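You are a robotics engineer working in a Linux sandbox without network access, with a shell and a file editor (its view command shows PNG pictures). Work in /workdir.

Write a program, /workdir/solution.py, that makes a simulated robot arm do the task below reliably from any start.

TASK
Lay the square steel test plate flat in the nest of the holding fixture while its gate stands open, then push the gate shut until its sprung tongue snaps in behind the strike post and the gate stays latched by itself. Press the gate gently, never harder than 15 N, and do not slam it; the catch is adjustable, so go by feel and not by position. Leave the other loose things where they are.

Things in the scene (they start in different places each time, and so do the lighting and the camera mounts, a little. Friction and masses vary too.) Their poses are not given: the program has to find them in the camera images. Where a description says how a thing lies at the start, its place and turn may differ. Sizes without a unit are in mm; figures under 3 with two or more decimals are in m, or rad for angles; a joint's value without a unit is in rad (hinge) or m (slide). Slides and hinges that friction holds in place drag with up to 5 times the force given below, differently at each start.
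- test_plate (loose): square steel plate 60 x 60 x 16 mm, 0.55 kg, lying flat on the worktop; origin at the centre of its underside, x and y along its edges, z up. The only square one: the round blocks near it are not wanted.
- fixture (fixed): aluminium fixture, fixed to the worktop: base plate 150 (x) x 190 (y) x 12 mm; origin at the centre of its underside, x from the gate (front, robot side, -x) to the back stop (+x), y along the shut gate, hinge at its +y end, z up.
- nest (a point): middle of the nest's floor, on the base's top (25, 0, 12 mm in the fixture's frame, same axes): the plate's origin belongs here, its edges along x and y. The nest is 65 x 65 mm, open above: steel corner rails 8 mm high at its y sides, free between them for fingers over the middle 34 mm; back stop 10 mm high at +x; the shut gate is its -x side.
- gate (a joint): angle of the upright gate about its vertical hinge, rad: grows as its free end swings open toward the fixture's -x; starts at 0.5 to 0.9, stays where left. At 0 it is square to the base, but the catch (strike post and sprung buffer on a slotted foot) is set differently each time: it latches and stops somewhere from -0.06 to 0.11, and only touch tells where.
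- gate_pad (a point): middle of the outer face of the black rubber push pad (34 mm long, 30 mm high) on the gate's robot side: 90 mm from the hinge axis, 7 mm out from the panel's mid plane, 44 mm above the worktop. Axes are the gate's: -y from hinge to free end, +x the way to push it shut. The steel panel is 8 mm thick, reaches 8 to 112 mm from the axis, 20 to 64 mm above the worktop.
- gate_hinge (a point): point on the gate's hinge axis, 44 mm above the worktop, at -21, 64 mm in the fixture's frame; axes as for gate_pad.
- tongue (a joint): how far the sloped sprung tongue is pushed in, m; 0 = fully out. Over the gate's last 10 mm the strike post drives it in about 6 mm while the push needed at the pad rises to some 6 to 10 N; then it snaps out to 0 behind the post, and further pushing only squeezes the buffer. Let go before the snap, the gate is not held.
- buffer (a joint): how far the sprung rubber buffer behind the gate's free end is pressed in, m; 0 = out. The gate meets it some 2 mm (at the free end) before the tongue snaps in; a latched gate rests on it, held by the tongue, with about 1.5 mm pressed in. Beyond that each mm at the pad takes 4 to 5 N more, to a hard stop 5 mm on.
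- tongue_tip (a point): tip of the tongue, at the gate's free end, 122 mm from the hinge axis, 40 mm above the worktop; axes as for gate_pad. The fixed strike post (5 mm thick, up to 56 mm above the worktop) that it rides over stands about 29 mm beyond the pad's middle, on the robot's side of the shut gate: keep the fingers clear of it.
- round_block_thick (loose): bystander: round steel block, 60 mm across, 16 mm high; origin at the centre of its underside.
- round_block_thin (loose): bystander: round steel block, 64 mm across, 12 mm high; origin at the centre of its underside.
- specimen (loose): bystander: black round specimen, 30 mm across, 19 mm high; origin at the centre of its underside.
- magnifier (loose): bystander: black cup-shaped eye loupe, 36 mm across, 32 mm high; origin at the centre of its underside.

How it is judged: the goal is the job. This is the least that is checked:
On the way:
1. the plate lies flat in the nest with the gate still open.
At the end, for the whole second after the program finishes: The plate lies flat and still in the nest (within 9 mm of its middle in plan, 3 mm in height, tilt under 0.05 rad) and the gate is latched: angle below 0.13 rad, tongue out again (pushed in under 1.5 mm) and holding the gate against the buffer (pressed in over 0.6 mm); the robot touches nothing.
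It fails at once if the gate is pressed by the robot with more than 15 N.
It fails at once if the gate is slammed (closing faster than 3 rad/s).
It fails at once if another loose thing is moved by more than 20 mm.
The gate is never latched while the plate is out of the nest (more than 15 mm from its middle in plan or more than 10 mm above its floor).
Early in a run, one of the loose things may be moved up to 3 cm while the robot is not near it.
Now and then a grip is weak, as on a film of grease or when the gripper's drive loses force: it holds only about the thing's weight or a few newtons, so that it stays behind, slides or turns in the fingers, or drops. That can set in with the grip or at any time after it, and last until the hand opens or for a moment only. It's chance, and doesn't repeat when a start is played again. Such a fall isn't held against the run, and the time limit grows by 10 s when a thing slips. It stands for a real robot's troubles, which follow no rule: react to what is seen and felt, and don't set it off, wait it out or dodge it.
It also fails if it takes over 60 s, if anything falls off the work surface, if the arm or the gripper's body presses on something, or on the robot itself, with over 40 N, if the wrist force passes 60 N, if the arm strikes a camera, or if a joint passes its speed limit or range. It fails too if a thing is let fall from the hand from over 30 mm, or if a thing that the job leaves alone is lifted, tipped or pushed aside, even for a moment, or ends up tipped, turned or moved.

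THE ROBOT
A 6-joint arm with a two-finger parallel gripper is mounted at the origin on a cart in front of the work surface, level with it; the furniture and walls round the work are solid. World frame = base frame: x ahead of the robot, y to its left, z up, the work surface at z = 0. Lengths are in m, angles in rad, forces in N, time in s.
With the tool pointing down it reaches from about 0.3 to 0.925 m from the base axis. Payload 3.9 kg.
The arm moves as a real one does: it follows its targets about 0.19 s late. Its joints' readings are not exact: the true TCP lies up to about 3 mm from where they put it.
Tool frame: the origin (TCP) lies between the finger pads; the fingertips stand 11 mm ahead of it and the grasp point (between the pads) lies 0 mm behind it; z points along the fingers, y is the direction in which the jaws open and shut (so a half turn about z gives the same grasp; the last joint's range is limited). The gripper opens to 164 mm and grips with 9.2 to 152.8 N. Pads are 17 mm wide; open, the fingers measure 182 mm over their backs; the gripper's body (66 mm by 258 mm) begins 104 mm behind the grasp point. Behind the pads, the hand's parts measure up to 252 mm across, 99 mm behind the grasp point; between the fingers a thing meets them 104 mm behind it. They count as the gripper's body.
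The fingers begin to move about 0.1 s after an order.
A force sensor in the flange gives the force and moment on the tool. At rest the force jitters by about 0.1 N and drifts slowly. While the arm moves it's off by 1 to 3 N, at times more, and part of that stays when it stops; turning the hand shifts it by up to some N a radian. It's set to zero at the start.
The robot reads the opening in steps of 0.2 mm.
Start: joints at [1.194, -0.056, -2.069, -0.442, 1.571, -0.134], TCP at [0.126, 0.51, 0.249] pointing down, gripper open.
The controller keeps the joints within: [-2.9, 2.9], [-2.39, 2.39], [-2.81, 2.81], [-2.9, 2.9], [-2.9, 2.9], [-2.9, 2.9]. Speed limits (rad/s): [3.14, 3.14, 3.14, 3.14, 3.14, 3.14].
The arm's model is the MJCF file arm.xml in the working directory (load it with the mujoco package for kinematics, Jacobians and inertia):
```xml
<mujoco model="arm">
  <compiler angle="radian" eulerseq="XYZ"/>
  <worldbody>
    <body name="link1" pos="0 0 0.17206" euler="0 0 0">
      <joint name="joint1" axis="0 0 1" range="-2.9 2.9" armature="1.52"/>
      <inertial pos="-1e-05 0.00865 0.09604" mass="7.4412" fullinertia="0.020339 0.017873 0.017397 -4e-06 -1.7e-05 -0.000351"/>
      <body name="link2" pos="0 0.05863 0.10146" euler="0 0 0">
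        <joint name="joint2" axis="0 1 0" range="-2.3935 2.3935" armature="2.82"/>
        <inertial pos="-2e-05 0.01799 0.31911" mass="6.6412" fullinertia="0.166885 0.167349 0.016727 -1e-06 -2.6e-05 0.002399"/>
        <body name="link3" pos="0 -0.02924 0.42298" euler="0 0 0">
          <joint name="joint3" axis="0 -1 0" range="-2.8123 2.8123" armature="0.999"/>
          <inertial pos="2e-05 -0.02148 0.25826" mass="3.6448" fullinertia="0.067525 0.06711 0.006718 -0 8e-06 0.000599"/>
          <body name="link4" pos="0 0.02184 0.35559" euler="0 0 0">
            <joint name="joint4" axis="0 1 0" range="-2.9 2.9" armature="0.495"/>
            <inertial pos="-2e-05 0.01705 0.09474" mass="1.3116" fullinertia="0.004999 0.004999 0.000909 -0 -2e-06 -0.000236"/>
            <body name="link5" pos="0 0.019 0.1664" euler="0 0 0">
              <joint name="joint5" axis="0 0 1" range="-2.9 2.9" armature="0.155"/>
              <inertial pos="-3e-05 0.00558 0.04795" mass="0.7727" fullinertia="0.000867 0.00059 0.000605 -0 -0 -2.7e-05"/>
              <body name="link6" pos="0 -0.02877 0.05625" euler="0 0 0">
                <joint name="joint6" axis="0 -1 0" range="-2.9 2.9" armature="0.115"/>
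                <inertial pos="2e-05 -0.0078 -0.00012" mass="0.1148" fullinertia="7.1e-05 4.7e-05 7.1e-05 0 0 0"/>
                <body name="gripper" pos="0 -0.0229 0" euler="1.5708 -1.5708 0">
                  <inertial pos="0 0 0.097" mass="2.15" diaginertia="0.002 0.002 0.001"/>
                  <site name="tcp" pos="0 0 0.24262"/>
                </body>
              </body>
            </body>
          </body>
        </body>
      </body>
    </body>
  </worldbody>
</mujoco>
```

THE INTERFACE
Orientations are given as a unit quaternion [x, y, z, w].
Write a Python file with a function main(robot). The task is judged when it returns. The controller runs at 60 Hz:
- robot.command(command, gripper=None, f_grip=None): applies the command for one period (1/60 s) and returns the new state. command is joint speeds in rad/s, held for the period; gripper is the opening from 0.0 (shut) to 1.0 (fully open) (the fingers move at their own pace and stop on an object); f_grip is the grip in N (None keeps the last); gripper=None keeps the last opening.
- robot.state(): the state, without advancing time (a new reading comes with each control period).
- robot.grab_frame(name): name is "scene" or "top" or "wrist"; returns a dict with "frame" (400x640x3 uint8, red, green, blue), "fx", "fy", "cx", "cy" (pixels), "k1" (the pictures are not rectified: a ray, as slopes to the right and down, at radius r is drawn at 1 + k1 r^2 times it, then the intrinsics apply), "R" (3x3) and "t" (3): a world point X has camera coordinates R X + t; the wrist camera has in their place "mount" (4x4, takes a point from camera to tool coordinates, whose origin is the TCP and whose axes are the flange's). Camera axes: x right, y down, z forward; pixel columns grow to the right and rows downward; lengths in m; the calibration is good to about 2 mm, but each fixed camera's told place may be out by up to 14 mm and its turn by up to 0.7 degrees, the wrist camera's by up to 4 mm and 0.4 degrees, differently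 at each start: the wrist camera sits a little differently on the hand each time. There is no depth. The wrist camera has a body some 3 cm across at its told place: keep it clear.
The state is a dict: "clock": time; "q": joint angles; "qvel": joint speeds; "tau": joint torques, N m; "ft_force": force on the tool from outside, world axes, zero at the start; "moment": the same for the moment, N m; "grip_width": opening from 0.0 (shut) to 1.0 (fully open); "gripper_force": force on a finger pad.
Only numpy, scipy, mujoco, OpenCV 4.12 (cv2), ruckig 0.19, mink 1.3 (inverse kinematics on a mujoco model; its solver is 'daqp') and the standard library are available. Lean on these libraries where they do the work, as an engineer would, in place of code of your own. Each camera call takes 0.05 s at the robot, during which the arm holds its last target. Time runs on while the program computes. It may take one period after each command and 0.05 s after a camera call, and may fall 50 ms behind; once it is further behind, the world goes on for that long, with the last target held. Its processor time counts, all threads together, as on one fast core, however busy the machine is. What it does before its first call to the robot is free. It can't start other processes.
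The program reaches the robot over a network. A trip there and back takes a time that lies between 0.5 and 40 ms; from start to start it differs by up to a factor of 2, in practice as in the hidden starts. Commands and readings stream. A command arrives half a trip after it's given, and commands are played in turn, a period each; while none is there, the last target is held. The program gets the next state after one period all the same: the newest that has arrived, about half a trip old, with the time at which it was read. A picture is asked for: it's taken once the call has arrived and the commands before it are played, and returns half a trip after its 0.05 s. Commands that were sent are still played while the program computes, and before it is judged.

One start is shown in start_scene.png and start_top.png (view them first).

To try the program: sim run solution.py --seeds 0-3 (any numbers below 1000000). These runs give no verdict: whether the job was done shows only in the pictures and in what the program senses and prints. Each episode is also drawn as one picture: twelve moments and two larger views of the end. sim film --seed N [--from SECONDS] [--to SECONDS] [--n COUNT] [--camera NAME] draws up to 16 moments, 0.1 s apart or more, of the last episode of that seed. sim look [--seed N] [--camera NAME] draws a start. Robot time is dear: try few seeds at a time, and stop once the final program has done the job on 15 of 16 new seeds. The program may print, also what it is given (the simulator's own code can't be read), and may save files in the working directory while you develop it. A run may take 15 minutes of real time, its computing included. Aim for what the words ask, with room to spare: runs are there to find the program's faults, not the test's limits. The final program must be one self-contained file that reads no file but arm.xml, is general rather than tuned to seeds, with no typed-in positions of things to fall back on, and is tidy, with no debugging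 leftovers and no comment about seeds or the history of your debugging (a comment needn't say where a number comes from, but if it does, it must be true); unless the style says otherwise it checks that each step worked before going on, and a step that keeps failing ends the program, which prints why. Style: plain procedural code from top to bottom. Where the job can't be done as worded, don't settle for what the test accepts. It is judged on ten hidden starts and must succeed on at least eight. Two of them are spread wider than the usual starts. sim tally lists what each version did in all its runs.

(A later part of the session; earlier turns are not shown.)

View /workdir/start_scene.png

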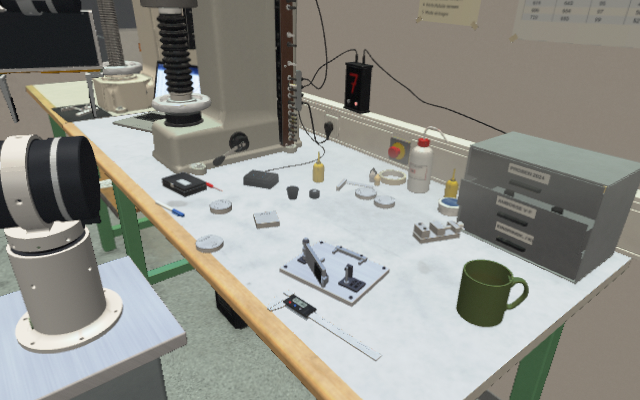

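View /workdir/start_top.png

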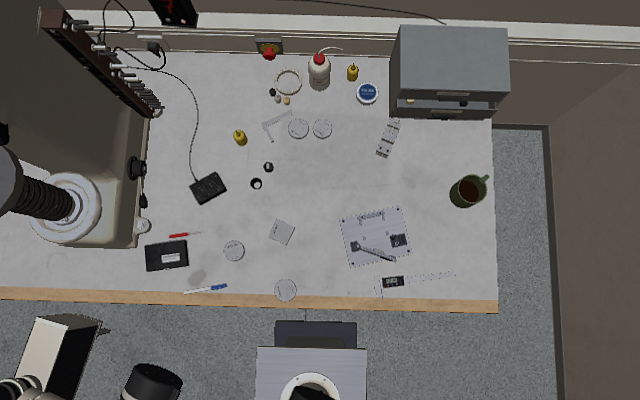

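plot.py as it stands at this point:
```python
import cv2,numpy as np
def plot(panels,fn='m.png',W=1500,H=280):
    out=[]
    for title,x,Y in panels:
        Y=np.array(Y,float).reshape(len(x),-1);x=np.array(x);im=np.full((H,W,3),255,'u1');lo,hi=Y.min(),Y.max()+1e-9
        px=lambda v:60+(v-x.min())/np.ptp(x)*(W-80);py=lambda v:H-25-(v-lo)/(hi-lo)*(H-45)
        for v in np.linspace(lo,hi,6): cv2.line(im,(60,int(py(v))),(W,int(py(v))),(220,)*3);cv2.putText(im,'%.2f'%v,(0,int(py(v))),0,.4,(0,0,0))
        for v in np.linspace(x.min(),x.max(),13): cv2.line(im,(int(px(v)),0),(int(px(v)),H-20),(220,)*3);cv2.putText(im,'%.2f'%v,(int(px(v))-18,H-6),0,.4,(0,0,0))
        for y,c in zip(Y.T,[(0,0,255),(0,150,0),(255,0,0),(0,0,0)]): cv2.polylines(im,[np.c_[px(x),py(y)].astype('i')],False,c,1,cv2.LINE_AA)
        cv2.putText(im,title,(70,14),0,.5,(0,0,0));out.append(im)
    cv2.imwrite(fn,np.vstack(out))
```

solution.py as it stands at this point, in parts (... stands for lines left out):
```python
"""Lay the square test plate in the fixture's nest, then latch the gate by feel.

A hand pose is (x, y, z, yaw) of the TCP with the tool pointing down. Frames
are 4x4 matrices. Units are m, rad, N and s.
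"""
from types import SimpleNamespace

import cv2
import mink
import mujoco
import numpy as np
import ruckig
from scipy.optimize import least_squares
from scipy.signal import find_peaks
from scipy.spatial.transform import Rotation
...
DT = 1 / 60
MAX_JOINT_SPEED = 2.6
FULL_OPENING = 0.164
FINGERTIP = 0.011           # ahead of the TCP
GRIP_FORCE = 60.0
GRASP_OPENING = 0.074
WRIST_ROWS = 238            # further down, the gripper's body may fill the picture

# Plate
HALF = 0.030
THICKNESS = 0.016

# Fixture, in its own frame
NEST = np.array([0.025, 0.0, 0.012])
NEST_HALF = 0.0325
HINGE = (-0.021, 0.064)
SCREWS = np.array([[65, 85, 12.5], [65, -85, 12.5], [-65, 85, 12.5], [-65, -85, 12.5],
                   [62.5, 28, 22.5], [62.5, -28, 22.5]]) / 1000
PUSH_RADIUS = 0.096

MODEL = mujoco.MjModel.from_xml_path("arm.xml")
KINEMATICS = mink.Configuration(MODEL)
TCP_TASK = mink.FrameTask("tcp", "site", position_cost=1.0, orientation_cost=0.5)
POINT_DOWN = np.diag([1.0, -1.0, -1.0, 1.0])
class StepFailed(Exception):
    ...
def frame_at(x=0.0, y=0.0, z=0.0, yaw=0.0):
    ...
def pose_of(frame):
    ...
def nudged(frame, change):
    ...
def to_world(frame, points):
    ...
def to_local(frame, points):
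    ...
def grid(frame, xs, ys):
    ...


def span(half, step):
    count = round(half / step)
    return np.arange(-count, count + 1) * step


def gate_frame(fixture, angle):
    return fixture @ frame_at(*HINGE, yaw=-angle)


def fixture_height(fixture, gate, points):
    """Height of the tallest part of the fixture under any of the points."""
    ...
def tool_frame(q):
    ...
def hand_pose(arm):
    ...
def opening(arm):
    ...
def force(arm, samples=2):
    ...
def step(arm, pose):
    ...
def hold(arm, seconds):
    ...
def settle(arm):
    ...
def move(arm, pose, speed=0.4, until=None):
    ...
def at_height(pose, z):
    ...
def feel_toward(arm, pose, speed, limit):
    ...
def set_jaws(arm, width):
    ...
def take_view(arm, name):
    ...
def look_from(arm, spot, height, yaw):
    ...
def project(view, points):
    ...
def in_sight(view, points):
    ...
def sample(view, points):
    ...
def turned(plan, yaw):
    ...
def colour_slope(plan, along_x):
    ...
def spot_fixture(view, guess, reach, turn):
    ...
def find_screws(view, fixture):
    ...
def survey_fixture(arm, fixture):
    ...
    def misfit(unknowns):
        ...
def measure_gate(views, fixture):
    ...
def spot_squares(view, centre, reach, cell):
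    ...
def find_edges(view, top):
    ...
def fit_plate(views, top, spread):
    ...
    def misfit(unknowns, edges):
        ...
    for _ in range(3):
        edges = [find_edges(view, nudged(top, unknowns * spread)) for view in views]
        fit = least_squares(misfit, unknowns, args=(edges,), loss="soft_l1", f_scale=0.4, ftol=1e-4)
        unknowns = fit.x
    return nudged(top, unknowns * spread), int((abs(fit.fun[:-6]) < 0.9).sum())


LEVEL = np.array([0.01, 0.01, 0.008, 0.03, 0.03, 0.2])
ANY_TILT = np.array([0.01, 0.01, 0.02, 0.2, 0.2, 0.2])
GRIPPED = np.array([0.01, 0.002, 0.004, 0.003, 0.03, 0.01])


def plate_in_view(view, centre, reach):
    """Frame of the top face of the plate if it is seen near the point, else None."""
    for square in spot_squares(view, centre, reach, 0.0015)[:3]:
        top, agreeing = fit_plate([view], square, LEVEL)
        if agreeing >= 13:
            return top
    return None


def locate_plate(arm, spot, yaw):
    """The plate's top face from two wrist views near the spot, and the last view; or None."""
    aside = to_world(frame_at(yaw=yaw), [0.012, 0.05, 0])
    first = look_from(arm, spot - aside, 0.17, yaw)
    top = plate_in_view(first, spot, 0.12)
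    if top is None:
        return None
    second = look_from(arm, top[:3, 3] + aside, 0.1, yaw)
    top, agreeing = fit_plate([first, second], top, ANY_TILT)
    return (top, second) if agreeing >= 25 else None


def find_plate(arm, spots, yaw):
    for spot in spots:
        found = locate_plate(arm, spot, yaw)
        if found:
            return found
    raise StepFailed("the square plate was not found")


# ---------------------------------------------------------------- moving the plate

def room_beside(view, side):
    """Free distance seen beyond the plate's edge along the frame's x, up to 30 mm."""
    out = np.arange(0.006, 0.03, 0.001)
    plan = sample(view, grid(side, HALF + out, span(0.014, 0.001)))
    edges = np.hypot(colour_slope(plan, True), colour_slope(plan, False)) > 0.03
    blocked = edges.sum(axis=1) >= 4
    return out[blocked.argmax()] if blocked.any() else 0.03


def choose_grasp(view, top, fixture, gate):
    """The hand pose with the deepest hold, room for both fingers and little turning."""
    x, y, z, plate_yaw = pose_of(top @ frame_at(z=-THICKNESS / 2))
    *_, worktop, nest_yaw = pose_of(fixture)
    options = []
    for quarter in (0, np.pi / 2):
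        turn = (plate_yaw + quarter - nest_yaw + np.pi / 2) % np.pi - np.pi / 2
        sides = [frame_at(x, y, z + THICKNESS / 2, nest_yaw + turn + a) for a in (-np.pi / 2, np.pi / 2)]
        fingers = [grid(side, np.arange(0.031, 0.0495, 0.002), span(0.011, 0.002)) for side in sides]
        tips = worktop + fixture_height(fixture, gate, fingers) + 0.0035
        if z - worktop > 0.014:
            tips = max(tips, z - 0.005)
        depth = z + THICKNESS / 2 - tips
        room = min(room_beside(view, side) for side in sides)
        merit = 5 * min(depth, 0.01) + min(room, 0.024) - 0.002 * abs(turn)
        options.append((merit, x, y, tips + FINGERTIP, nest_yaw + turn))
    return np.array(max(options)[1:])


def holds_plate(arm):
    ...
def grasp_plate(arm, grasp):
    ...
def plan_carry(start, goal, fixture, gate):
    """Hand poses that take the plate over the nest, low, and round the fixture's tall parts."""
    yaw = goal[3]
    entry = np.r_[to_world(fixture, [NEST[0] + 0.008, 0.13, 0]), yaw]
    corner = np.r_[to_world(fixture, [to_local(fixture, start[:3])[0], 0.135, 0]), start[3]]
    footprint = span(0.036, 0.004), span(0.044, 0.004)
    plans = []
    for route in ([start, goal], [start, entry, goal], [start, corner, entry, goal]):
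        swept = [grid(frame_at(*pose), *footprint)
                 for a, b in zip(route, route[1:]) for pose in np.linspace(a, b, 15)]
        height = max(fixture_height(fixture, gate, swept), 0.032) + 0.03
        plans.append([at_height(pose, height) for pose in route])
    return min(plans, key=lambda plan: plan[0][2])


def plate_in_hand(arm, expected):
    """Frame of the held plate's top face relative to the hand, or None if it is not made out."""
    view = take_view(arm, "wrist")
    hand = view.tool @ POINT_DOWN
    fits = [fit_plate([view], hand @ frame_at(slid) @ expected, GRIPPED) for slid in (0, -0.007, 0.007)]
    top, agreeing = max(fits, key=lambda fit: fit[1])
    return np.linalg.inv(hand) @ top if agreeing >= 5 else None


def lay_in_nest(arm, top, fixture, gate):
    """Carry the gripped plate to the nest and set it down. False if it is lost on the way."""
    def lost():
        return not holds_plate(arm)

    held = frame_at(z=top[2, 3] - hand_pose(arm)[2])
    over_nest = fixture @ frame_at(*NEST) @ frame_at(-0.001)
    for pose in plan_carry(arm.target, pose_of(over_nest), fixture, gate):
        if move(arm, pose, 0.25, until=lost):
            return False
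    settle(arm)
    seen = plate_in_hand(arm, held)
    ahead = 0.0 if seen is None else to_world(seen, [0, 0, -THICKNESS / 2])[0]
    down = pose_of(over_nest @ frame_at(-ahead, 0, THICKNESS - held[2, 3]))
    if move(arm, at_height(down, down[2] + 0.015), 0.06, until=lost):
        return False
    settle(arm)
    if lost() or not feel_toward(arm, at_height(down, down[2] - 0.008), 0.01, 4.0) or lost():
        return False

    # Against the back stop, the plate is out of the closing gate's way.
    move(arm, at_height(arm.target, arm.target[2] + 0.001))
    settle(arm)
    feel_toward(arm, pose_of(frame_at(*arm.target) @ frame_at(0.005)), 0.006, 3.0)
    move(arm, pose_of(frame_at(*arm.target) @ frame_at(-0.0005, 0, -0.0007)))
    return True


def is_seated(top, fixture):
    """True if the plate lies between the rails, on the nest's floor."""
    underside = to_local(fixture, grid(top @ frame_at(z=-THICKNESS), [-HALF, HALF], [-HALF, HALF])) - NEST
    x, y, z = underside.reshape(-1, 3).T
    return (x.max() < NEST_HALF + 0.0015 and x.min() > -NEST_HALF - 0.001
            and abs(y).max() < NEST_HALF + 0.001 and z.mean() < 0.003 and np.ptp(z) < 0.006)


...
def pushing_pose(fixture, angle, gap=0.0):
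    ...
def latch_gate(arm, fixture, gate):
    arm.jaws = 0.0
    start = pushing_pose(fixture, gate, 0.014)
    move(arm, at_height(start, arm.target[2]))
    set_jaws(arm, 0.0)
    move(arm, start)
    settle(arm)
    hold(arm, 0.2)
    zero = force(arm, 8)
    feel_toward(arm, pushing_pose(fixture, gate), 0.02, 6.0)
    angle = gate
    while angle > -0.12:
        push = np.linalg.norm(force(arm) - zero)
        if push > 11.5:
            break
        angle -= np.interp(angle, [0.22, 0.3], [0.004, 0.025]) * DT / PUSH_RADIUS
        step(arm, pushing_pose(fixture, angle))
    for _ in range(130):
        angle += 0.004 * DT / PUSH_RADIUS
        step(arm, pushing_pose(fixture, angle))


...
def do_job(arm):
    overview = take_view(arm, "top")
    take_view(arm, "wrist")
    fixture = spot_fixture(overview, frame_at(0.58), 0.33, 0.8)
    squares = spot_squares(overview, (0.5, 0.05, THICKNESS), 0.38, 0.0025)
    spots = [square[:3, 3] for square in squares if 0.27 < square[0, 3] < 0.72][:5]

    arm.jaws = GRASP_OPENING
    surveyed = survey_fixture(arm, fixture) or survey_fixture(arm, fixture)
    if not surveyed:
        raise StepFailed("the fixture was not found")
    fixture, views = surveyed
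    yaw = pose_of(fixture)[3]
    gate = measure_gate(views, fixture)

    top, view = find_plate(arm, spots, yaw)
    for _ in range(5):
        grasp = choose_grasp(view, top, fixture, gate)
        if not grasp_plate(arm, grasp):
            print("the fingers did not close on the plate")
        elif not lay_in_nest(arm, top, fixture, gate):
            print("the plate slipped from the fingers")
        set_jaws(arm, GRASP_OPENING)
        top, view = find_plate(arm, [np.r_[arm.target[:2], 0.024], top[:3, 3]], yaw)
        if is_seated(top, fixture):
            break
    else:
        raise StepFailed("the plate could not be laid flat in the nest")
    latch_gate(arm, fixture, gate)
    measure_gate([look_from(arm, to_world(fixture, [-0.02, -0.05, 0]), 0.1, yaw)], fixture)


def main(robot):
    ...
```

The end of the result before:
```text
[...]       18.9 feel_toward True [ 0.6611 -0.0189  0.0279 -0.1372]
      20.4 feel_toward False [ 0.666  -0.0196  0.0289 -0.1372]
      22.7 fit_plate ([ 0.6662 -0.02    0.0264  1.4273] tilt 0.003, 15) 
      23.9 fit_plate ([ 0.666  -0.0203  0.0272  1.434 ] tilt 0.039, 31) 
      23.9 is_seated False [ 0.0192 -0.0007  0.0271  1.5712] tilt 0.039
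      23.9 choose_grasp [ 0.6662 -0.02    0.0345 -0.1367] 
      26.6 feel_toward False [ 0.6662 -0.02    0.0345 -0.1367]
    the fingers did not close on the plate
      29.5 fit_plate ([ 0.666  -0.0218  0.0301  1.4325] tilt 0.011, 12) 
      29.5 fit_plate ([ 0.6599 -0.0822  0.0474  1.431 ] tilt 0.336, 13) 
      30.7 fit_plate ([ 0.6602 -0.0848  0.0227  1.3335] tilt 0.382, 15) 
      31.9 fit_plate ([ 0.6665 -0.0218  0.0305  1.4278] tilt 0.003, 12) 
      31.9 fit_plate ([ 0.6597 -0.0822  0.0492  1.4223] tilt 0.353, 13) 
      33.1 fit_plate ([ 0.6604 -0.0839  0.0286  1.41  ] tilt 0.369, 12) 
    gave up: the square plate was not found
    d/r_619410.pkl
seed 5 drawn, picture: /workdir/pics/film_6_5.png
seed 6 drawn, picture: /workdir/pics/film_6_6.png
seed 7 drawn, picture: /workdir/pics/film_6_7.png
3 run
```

```bash
cd /workdir; cat > ld.py <<'E'
import pickle,cv2,numpy as np
from solution import *
from plot import plot
np.set_printoptions(precision=4,suppress=True,linewidth=200)
def load(n):
    L=pickle.load(open(n if 'pkl' in str(n) else f'd/r_{n}.pkl','rb'))
    for v in L['views']:
        v.image=np.log(v.frame.astype('f')+10)
        if hasattr(v,'tool'): v.image=v.image[:WRIST_ROWS]
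    L['t']=np.array([s['clock'] for _,s in L['steps']]);L['P']=np.array([p for p,_ in L['steps']]);L['X']=np.array([pose_of(tool_frame(s['q'])) for _,s in L['steps']]);L['F']=np.array([s['ft_force'] for _,s in L['steps']]);L['w']=np.array([s['grip_width']*164 for _,s in L['steps']]);L['M']=np.array([s['moment'] for _,s in L['steps']]);L['g']=np.array([s['gripper_force'] for _,s in L['steps']])
    L['fix']=[c[3][0] for c in L['calls'] if c[0]=='survey_fixture' and c[3]][0]
    return L
def sheet(ims,n,fn='m2.png'):
    ims=list(ims);ims+=[ims[0]*0]*(-len(ims)%n);cv2.imwrite(fn,np.vstack([np.hstack(ims[i:i+n]) for i in range(0,len(ims),n)])[...,::-1])
E
python - <<'E'
from ld import *
L=load(595057);t=L['t'];F=L['F'];X=L['X'];P=L['P']
k=(t>25.2)&(t<39);k2=(t>33)&(t<38);k3=(t>11)&(t<21);k4=(t>17.6)&(t<20.5)
F0=F[k][10:20].mean(0)
plot([('F',t[k],F[k]-F0),('F',t[k2],F[k2]-F0),('F vs x',X[k2,0]*1000,F[k2]-F0),('x',t[k2],np.c_[X[k2,0],P[k2,0]]*1000),('F',t[k3],F[k3]),('z',t[k4],np.c_[X[k4,2],P[k4,2]]*1000)])
ims=[v.frame[:270,110:530] for v in L['views'][2:]]+[v.frame[:270,110:530] for v in load(619410)['views'][5:12]]+[v.frame[:270,110:530] for v in load(756201)['views'][6:10]]
sheet(ims,4)
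E
```

View /workdir/m.png

View /workdir/m2.png

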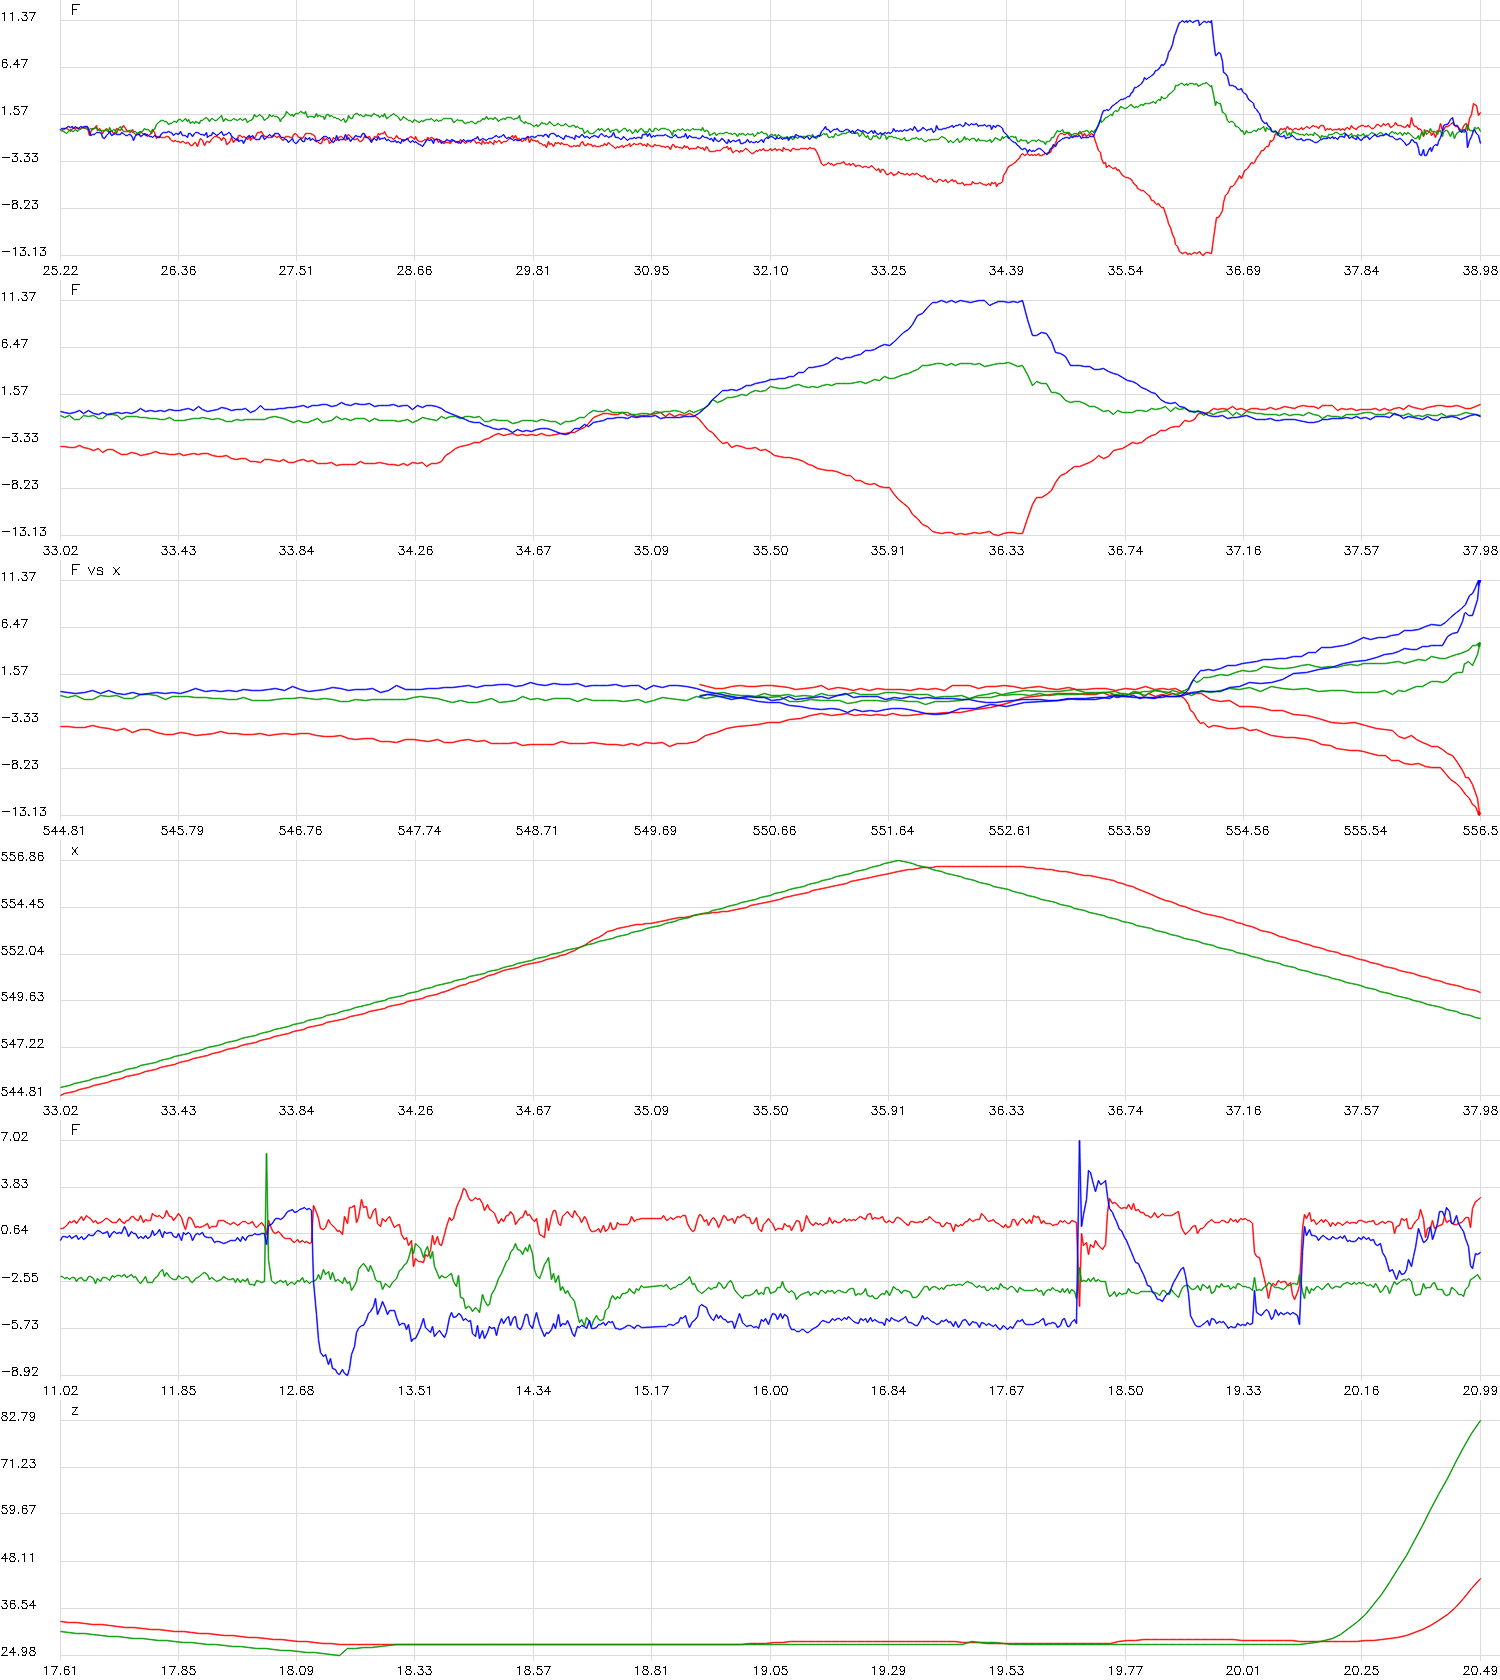

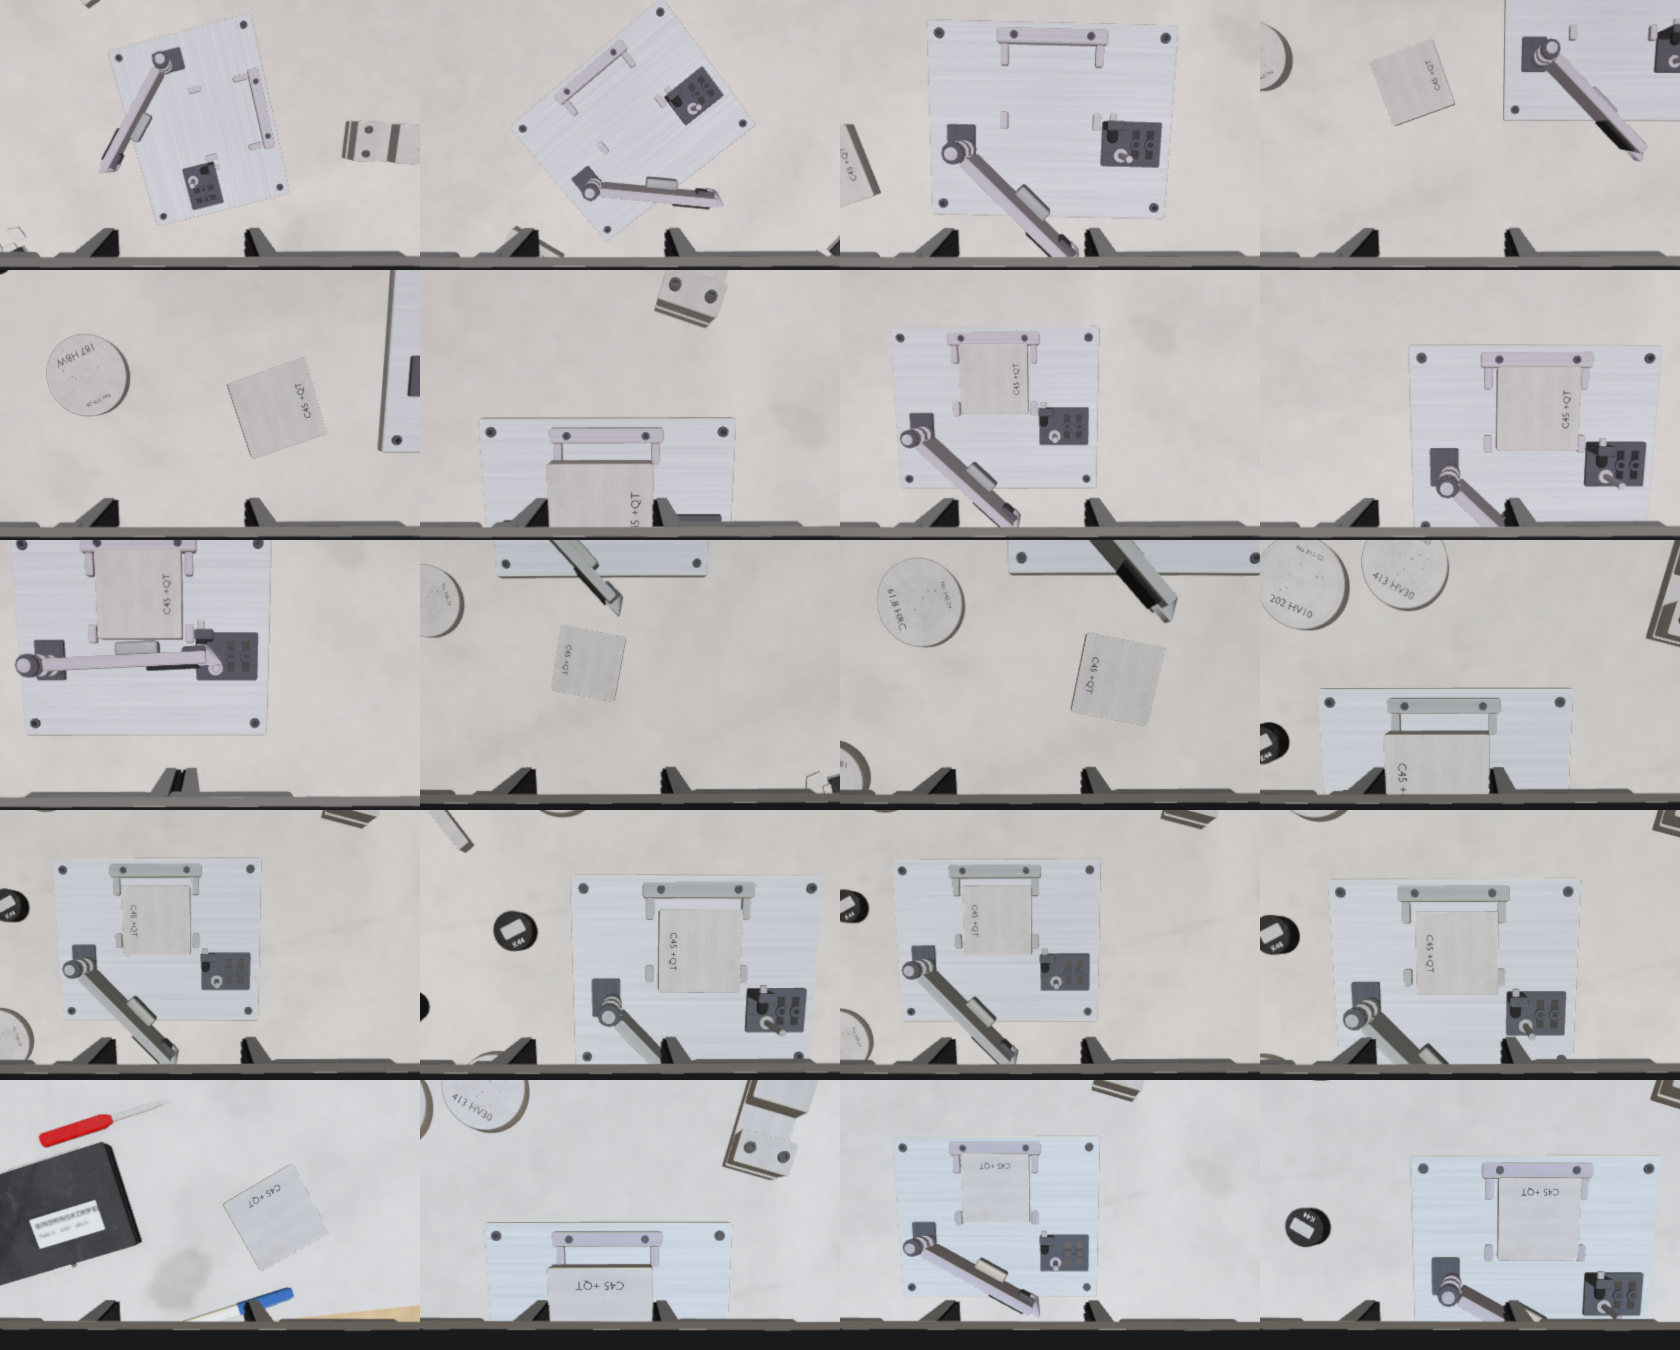

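```bash
cd /workdir; cat > ed.py <<'E'
import re
def sub(a,b):
    s=open('solution.py').read();assert s.count(a)==1,(s.count(a),a);open('solution.py','w').write(s.replace(a,b))
def fn(name,new):
    s=open('solution.py').read();a=s.index('def %s('%name);b=s.index('\n\n\n',a);open('solution.py','w').write(s[:a]+new.strip('\n')+s[b:])
E
python - <<'E'
from ed import *
sub('''LEVEL = np.array([0.01, 0.01, 0.008, 0.03, 0.03, 0.2])
ANY_TILT = np.array([0.01, 0.01, 0.02, 0.2, 0.2, 0.2])
GRIPPED = np.array([0.01, 0.002, 0.004, 0.003, 0.03, 0.01])


''','')
sub('''THICKNESS = 0.016
''','''THICKNESS = 0.016
# How far a guess of its frame may be out: three shifts and three turns.
ONE_VIEW = np.array([0.01, 0.01, 0.008, 0.06, 0.06, 0.2])
TWO_VIEWS = np.array([0.01, 0.01, 0.02, 0.1, 0.1, 0.2])
GRIPPED = np.array([0.01, 0.002, 0.004, 0.003, 0.03, 0.01])
''')
fn('fit_plate','''
def fit_plate(views, guesses, spread):
    """Fit the frame of the plate's top face to its edges, from one guess for each view.

    Returns the frame and, for each side, how many edge points (of 4 a view) agree with it.
    """
    corners = HALF * np.array([[1, -1, 0], [1, 1, 0], [-1, 1, 0], [-1, -1, 0], [1, -1, 0]])
    start = guesses[0]

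    def misfit(unknowns, edges):
        outline = to_world(nudged(start, unknowns * spread), corners)
        errors = []
        for view, found in zip(views, edges):
            pixels = project(view, outline)
            normals = np.diff(pixels, axis=0)[:, ::-1] * [1, -1]
            normals /= np.linalg.norm(normals, axis=1, keepdims=True)
            errors += [(pixel - pixels[side]) @ normals[side] for side, pixel in found]
        return np.r_[errors, 0.3 * unknowns]

    unknowns = np.zeros(6)
    for _ in range(3):
        edges = [find_edges(view, guess) for view, guess in zip(views, guesses)]
        fit = least_squares(misfit, unknowns, args=(edges,), loss="soft_l1", f_scale=0.4, ftol=1e-4)
        unknowns = fit.x
        guesses = [nudged(start, unknowns * spread)] * len(views)
    sides = np.array([side for found in edges for side, _ in found], int)
    return guesses[0], np.bincount(sides[abs(fit.fun[:-6]) < 0.9], minlength=4)
''')
fn('plate_in_view','''
def plate_in_view(view, centre, reach):
    """Frame of the top face of the plate if it is seen near the point, else None."""
    for square in spot_squares(view, centre, reach, 0.0015)[:3]:
        top, agreeing = fit_plate([view], [square], ONE_VIEW)
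        if agreeing.sum() >= 11 and agreeing.min() >= 1:
            return top
    return None
''')
fn('locate_plate','''
def locate_plate(arm, guess, nest_yaw):
    """The plate's top face and two wrist views of it, or None if it is not near the guess.

    The views are from both ends of a diagonal, so that each dark side shows in one.
    """
    yaw = nest_yaw + within_quarter(pose_of(guess)[3] + 0.7 - nest_yaw)
    aside = to_world(frame_at(yaw=yaw), [0, 0.1, 0])
    first = look_from(arm, guess[:3, 3] - aside, 0.17, yaw)
    top = plate_in_view(first, guess[:3, 3], 0.12)
    if top is None:
        return None
    second = look_from(arm, top[:3, 3] + aside, 0.11, yaw)
    again = plate_in_view(second, top[:3, 3], 0.025)
    if again is None:
        return None
    turn = pose_of(top)[3] - pose_of(again)[3]
    again = again @ frame_at(yaw=turn - within_quarter(turn))
    top, agreeing = fit_plate([first, second], [top, again], TWO_VIEWS)
    plausible = 0.01 < top[2, 3] < 0.06 and top[2, 2] > 0.8
    return (top, [first, second]) if plausible and agreeing.sum() >= 22 else None
''')
fn('find_plate','''
def find_plate(arm, guesses, nest_yaw):
    for guess in guesses:
        found = locate_plate(arm, guess, nest_yaw)
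        if found:
            return found
    raise StepFailed("the square plate was not found")
''')
sub('''def gate_frame(''','''def within_quarter(angle):
    """The angle less the nearest whole number of quarter turns."""
    return (angle + np.pi / 4) % (np.pi / 2) - np.pi / 4


def gate_frame(''')
fn('room_beside','''
def room_beside(views, side):
    """Free distance seen beyond the plate's edge along the frame's x, up to 30 mm."""
    view = max(views, key=lambda each: to_local(side, each.camera[:3, 3])[0])
    out = np.arange(0.007, 0.03, 0.001)
    plan = sample(view, grid(side, HALF + out, span(0.014, 0.001)))
    edges = np.hypot(colour_slope(plan, True), colour_slope(plan, False)) > 0.03
    blocked = edges.sum(axis=1) >= 4
    return out[blocked.argmax()] if blocked.any() else 0.03
''')
fn('choose_grasp','''
def choose_grasp(views, top, fixture, gate):
    """The hand pose with a deep hold and room for both fingers, near the middle, little turned."""
    x, y, z, plate_yaw = pose_of(top @ frame_at(z=-THICKNESS / 2))
    *_, worktop, nest_yaw = pose_of(fixture)
    underside = z - THICKNESS / 2 if z - worktop > 0.024 else worktop
    options = []
    for quarter, shift in product((0, np.pi / 2), span(0.012, 0.003)):
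        turn = (plate_yaw + quarter - nest_yaw + np.pi / 2) % np.pi - np.pi / 2
        hand = frame_at(x, y, z + THICKNESS / 2, nest_yaw + turn) @ frame_at(shift)
        sides = [hand @ frame_at(yaw=a) for a in (-np.pi / 2, np.pi / 2)]
        fingers = [grid(side, np.arange(0.031, 0.0495, 0.002), span(0.0105, 0.0015)) for side in sides]
        tips = max(worktop + fixture_height(fixture, gate, fingers), underside) + 0.003
        depth = z + THICKNESS / 2 - tips
        room = min(room_beside(views, side) for side in sides)
        merit = 5 * min(depth, 0.01) + min(room, 0.023) - 0.002 * abs(turn) - 0.8 * abs(shift)
        options.append((merit, *at_height(pose_of(hand), tips + FINGERTIP)))
    return np.array(max(options)[1:])
''')
sub('from types','from itertools import product\nfrom types')
sub('''    footprint = span(0.036, 0.004), span(0.044, 0.004)
''','''    plate = span(0.036, 0.004), span(0.036, 0.004)
    fingers = span(0.016, 0.004), span(0.048, 0.004)
''')
sub('''        swept = [grid(frame_at(*pose), *footprint)
                 for a, b in zip(route, route[1:]) for pose in np.linspace(a, b, 15)]
''','''        poses = np.vstack([np.linspace(a, b, 20) for a, b in zip(route, route[1:])])
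        swept = np.vstack([grid(frame_at(*pose), *outline).reshape(-1, 3)
                           for pose, outline in product(poses, (plate, fingers))])
''')
fn('plate_in_hand','''
def plate_in_hand(arm, expected):
    """Frame of the held plate's top face relative to the hand; the expected one if not made out.

    The plate's far edge is the nearest straight one beyond the fingers.
    """
    view = take_view(arm, "wrist")
    hand = view.tool @ POINT_DOWN
    for slid in (-0.006, 0, 0.006):
        top, agreeing = fit_plate([view], [hand @ frame_at(slid) @ expected], GRIPPED)
        if agreeing[0] == 4:
            return np.linalg.inv(hand) @ top
    return expected
''')
sub('''    held = frame_at(z=top[2, 3] - hand_pose(arm)[2])
''','''    ahead, _, above = to_local(frame_at(*hand_pose(arm)), top[:3, 3])
''')
sub('''    seen = plate_in_hand(arm, held)
    ahead = 0.0 if seen is None else to_world(seen, [0, 0, -THICKNESS / 2])[0]
    down = pose_of(over_nest @ frame_at(-ahead, 0, THICKNESS - held[2, 3]))
''','''    ahead = plate_in_hand(arm, frame_at(ahead, 0, above))[0, 3]
    down = pose_of(over_nest @ frame_at(-ahead, 0, THICKNESS - above))
''')
sub('frame_at(0.005)), 0.006, 3.0)','frame_at(0.008)), 0.006, 3.0)')
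sub('z.mean() < 0.003 and np.ptp(z) < 0.006','z.mean() < 0.003 and z.max() < 0.006')
sub('x.min() > -NEST_HALF - 0.001','x.min() > -NEST_HALF')
sub('''    spots = [square[:3, 3] for square in squares if 0.27 < square[0, 3] < 0.72][:5]''','''    squares = [square for square in squares if 0.27 < square[0, 3] < 0.72][:5]''')
sub('top, view = find_plate(arm, spots, yaw)','top, views = find_plate(arm, squares, yaw)')
sub('choose_grasp(view, top, fixture, gate)\n','choose_grasp(views, top, fixture, gate)\n')
sub('top, view = find_plate(arm, [np.r_[arm.target[:2], 0.024], top[:3, 3]], yaw)','top, views = find_plate(arm, [frame_at(*at_height(arm.target, 0.024)), top], yaw)')
sub('''    angle = gate
    while angle > -0.12:
        push = np.linalg.norm(force(arm) - zero)
        if push > 11.5:
            break
        angle -= np.interp(angle, [0.22, 0.3], [0.004, 0.025]) * DT / PUSH_RADIUS
        step(arm, pushing_pose(fixture, angle))
    for _ in range(130):
        angle += 0.004 * DT / PUSH_RADIUS
        step(arm, pushing_pose(fixture, angle))
''','''    angle, give = gate, np.zeros(4)
    while angle > -0.12:
        load = force(arm) - zero
        normal = gate_frame(fixture, angle)[:3, 0]
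        push = np.linalg.norm(load)
        if push > 10.5:
            break
        give[:3] += 0.00025 * DT * (load - normal * (load @ normal))
        speed = np.interp(angle, [0.23, 0.32], [0.007, 0.03])
        speed = min(speed, np.interp(push, [2.5, 4, 7, 10], [0.03, 0.005, 0.003, 0.001]))
        angle -= speed * DT / PUSH_RADIUS
        step(arm, pushing_pose(fixture, angle) + give)
    for _ in range(100):
        angle += 0.004 * DT / PUSH_RADIUS
        step(arm, pushing_pose(fixture, angle) + give)
''')
E
cat solution.py wrap_tail.py > dbg.py; sim run dbg.py --seeds 7-10
```

```text
seed 7: ran (39.25 s, 0.8 s of it while the program computed)
  peaks (forces smoothed over 0.04 s; joint_speed as a share of its limit): {'wrist_N': 10.19, 'joint_speed': 0.59}
  printed:
    fixture: 18 screw sightings fit to 0.20 px
      6.4 survey_fixture ([ 0.647  -0.0169  0.     -0.1368] tilt 0.000, (v, v, v)) 
      6.4 measure_gate 0.8150 
      7.8 fit_plate ([0.4969 0.0173 0.0168 1.2425] tilt 0.030, [4 4 4 4]) 
      9.2 fit_plate ([0.4977 0.0167 0.014  1.2418] tilt 0.015, [4 4 4 4]) 
      9.2 fit_plate ([0.4972 0.0173 0.0167 1.2396] tilt 0.011, [8 8 8 8]) 
      9.2 choose_grasp [ 0.4971  0.0174  0.014  -0.3312] 
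      12.4 feel_toward False [ 0.4971  0.0174  0.014  -0.3312]
      16.4 fit_plate ([ 0.665  -0.0189  0.0617 -0.1364] tilt 0.002, [0 1 0 1]) 
      16.4 fit_plate ([ 0.6705 -0.0196  0.0625 -0.1364] tilt 0.001, [4 1 0 1]) 
      16.4 plate_in_hand [-0.0009  0.0001 -0.0001  0.    ] tilt 0.002 
      19.1 feel_toward True [ 0.6719 -0.0203  0.0252 -0.1368]
      20.2 feel_toward True [ 0.6746 -0.0207  0.0268 -0.1368]
      22.8 fit_plate ([ 0.6739 -0.0215  0.028   1.4346] tilt 0.024, [4 4 4 4]) 
      24.2 fit_plate ([ 0.6745 -0.0215  0.0254  1.4348] tilt 0.019, [4 4 3 4]) 
      24.2 fit_plate ([ 0.674  -0.0212  0.0273  1.4348] tilt 0.035, [8 8 7 8]) 
      24.2 is_seated True [ 0.0273 -0.0005  0.0272  1.5717] tilt 0.035
      27.7 feel_toward False [ 0.5444  0.0075  0.049  -0.0168]
      37.8 measure_gate 0.0700 
    d/r_619410.pkl
seed 8: ran (40.04 s, 0.85 s of it while the program computed)
  peaks (forces smoothed over 0.04 s; joint_speed as a share of its limit): {'wrist_N': 9.85, 'joint_speed': 0.64}
  printed:
    fixture: 18 screw sightings fit to 0.18 px
      6.4 survey_fixture ([ 0.5947 -0.0038  0.0001  0.1384] tilt 0.000, (v, v, v)) 
      6.4 measure_gate 0.5400 
      7.9 fit_plate ([0.55   0.2297 0.0106 0.5032] tilt 0.069, [4 4 4 4]) 
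      9.4 fit_plate ([0.5487 0.2285 0.0117 0.4998] tilt 0.003, [4 4 4 4]) 
      9.4 fit_plate ([0.5492 0.229  0.0142 0.5075] tilt 0.035, [8 5 7 6]) 
      9.4 choose_grasp [0.5494 0.2291 0.0141 0.5075] 
      12.6 feel_toward False [0.5494 0.2291 0.0141 0.5075]
      15.6 fit_plate ([ 0.612  -0.0002  0.0902  0.1393] tilt 0.002, [0 1 0 1]) 
      15.6 fit_plate ([0.6172 0.0006 0.0902 0.1391] tilt 0.002, [4 1 0 1]) 
      15.6 plate_in_hand [-0.0017  0.001  -0.0045  0.0002] tilt 0.004 
      19.0 feel_toward True [0.6202 0.0001 0.0257 0.1387]
      20.1 feel_toward True [0.6228 0.0003 0.0274 0.1389]
      22.7 fit_plate ([0.6217 0.0006 0.0247 0.139 ] tilt 0.021, [4 4 4 4]) 
      24.1 fit_plate ([ 0.622  -0.0012  0.0235  0.1471] tilt 0.029, [4 4 4 4]) 
      24.1 fit_plate ([ 0.6216 -0.0002  0.0265  0.1451] tilt 0.038, [6 6 8 8]) 
      24.1 is_seated True [ 0.0272 -0.0002  0.0264  0.0067] tilt 0.038
      27.5 feel_toward False [ 0.5108 -0.0234  0.0491  0.2584]
      38.6 measure_gate -0.0300 
    d/r_797763.pkl
seed 9: ran (39.68 s, 0.87 s of it while the program computed)
  peaks (forces smoothed over 0.04 s; joint_speed as a share of its limit): {'wrist_N': 10.93, 'joint_speed': 0.59}
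  printed:
    fixture: 18 screw sightings fit to 0.21 px
      6.6 survey_fixture ([ 0.5545 -0.1306  0.0002  0.1341] tilt 0.000, (v, v, v)) 
      6.6 measure_gate 0.5050 
      8.2 fit_plate ([0.4794 0.1888 0.0147 0.1117] tilt 0.010, [4 4 4 4]) 
      9.6 fit_plate ([0.48   0.1872 0.0141 0.1165] tilt 0.015, [4 4 4 4]) 
      9.6 fit_plate ([0.4796 0.188  0.0166 0.1142] tilt 0.029, [8 8 8 7]) 
      9.6 choose_grasp [0.4793 0.1881 0.0142 0.1142] 
      12.7 feel_toward False [0.4793 0.1881 0.0142 0.1142]
      16.1 fit_plate ([ 0.5659 -0.1285  0.0965  0.1288] tilt 0.002, [2 0 0 1]) 
      16.1 fit_plate ([ 0.5781 -0.1268  0.0924  0.1346] tilt 0.003, [4 1 0 1]) 
      16.1 plate_in_hand [-0.0007  0.0004 -0.0022  0.0001] tilt 0.004 
      19.3 feel_toward True [ 0.579  -0.1271  0.0257  0.1342]
      20.5 feel_toward True [ 0.5821 -0.127   0.0273  0.1344]
      23.1 fit_plate ([ 0.582  -0.1271  0.0271  0.1326] tilt 0.011, [4 4 4 4]) 
      24.6 fit_plate ([ 0.5818 -0.1279  0.0259  0.1329] tilt 0.042, [4 4 4 3]) 
      24.6 fit_plate ([ 0.5818 -0.1275  0.0266  0.1352] tilt 0.039, [8 8 8 7]) 
      24.6 is_seated True [ 0.0274 -0.0006  0.0264  0.0011] tilt 0.039
      28.0 feel_toward False [ 0.4736 -0.1513  0.0492  0.2541]
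      38.2 measure_gate -0.0050 
    d/r_828419.pkl
seed 10: ran (40.83 s, 0.88 s of it while the program computed)
  peaks (forces smoothed over 0.04 s; joint_speed as a share of its limit): {'wrist_N': 10.14, 'joint_speed': 0.58}
  printed:
    fixture: 17 screw sightings fit to 0.18 px
      6.8 survey_fixture ([ 0.6244 -0.1788 -0.0008 -0.1761] tilt 0.000, (v, v, v)) 
      6.8 measure_gate 0.6650 
      8.8 fit_plate ([0.4414 0.2539 0.0023 0.7145] tilt 0.103, [3 4 4 4]) 
      10.2 fit_plate ([0.4409 0.251  0.0094 0.71  ] tilt 0.014, [4 4 4 4]) 
      10.2 fit_plate ([0.4411 0.2519 0.0121 0.7123] tilt 0.045, [8 8 8 4]) 
      10.2 choose_grasp [ 0.4409  0.2523  0.0132 -0.8585] 
      13.3 feel_toward False [ 0.4409  0.2523  0.0132 -0.8585]
      17.1 fit_plate ([ 0.6347 -0.1803  0.0932 -0.1501] tilt 0.001, [2 0 0 0]) 
      17.1 fit_plate ([ 0.6469 -0.1818  0.0915 -0.1755] tilt 0.001, [4 1 0 1]) 
      17.1 plate_in_hand [-0.0019  0.0006 -0.003   0.0002] tilt 0.002 
      20.7 feel_toward True [ 0.6501 -0.1831  0.0244 -0.1759]
      21.8 feel_toward True [ 0.6522 -0.1834  0.0259 -0.1758]
      24.4 fit_plate ([ 0.651  -0.1833  0.0238  1.3941] tilt 0.017, [4 4 4 4]) 
      25.9 fit_plate ([ 0.6516 -0.1847  0.0224  1.3902] tilt 0.021, [4 4 4 4]) 
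      25.9 fit_plate ([ 0.6512 -0.1838  0.0253  1.3945] tilt 0.051, [8 8 7 8]) 
      25.9 is_seated True [ 0.0273 -0.0003  0.0261  1.5706] tilt 0.051
      29.2 feel_toward False [ 0.5307 -0.1624  0.0482 -0.0561]
      39.4 measure_gate 0.0300 
    d/r_687559.pkl
seed 7 drawn, picture: /workdir/pics/film_10_7.png
seed 8 drawn, picture: /workdir/pics/film_10_8.png
seed 9 drawn, picture: /workdir/pics/film_10_9.png
seed 10 drawn, picture: /workdir/pics/film_10_10.png
4 run
```

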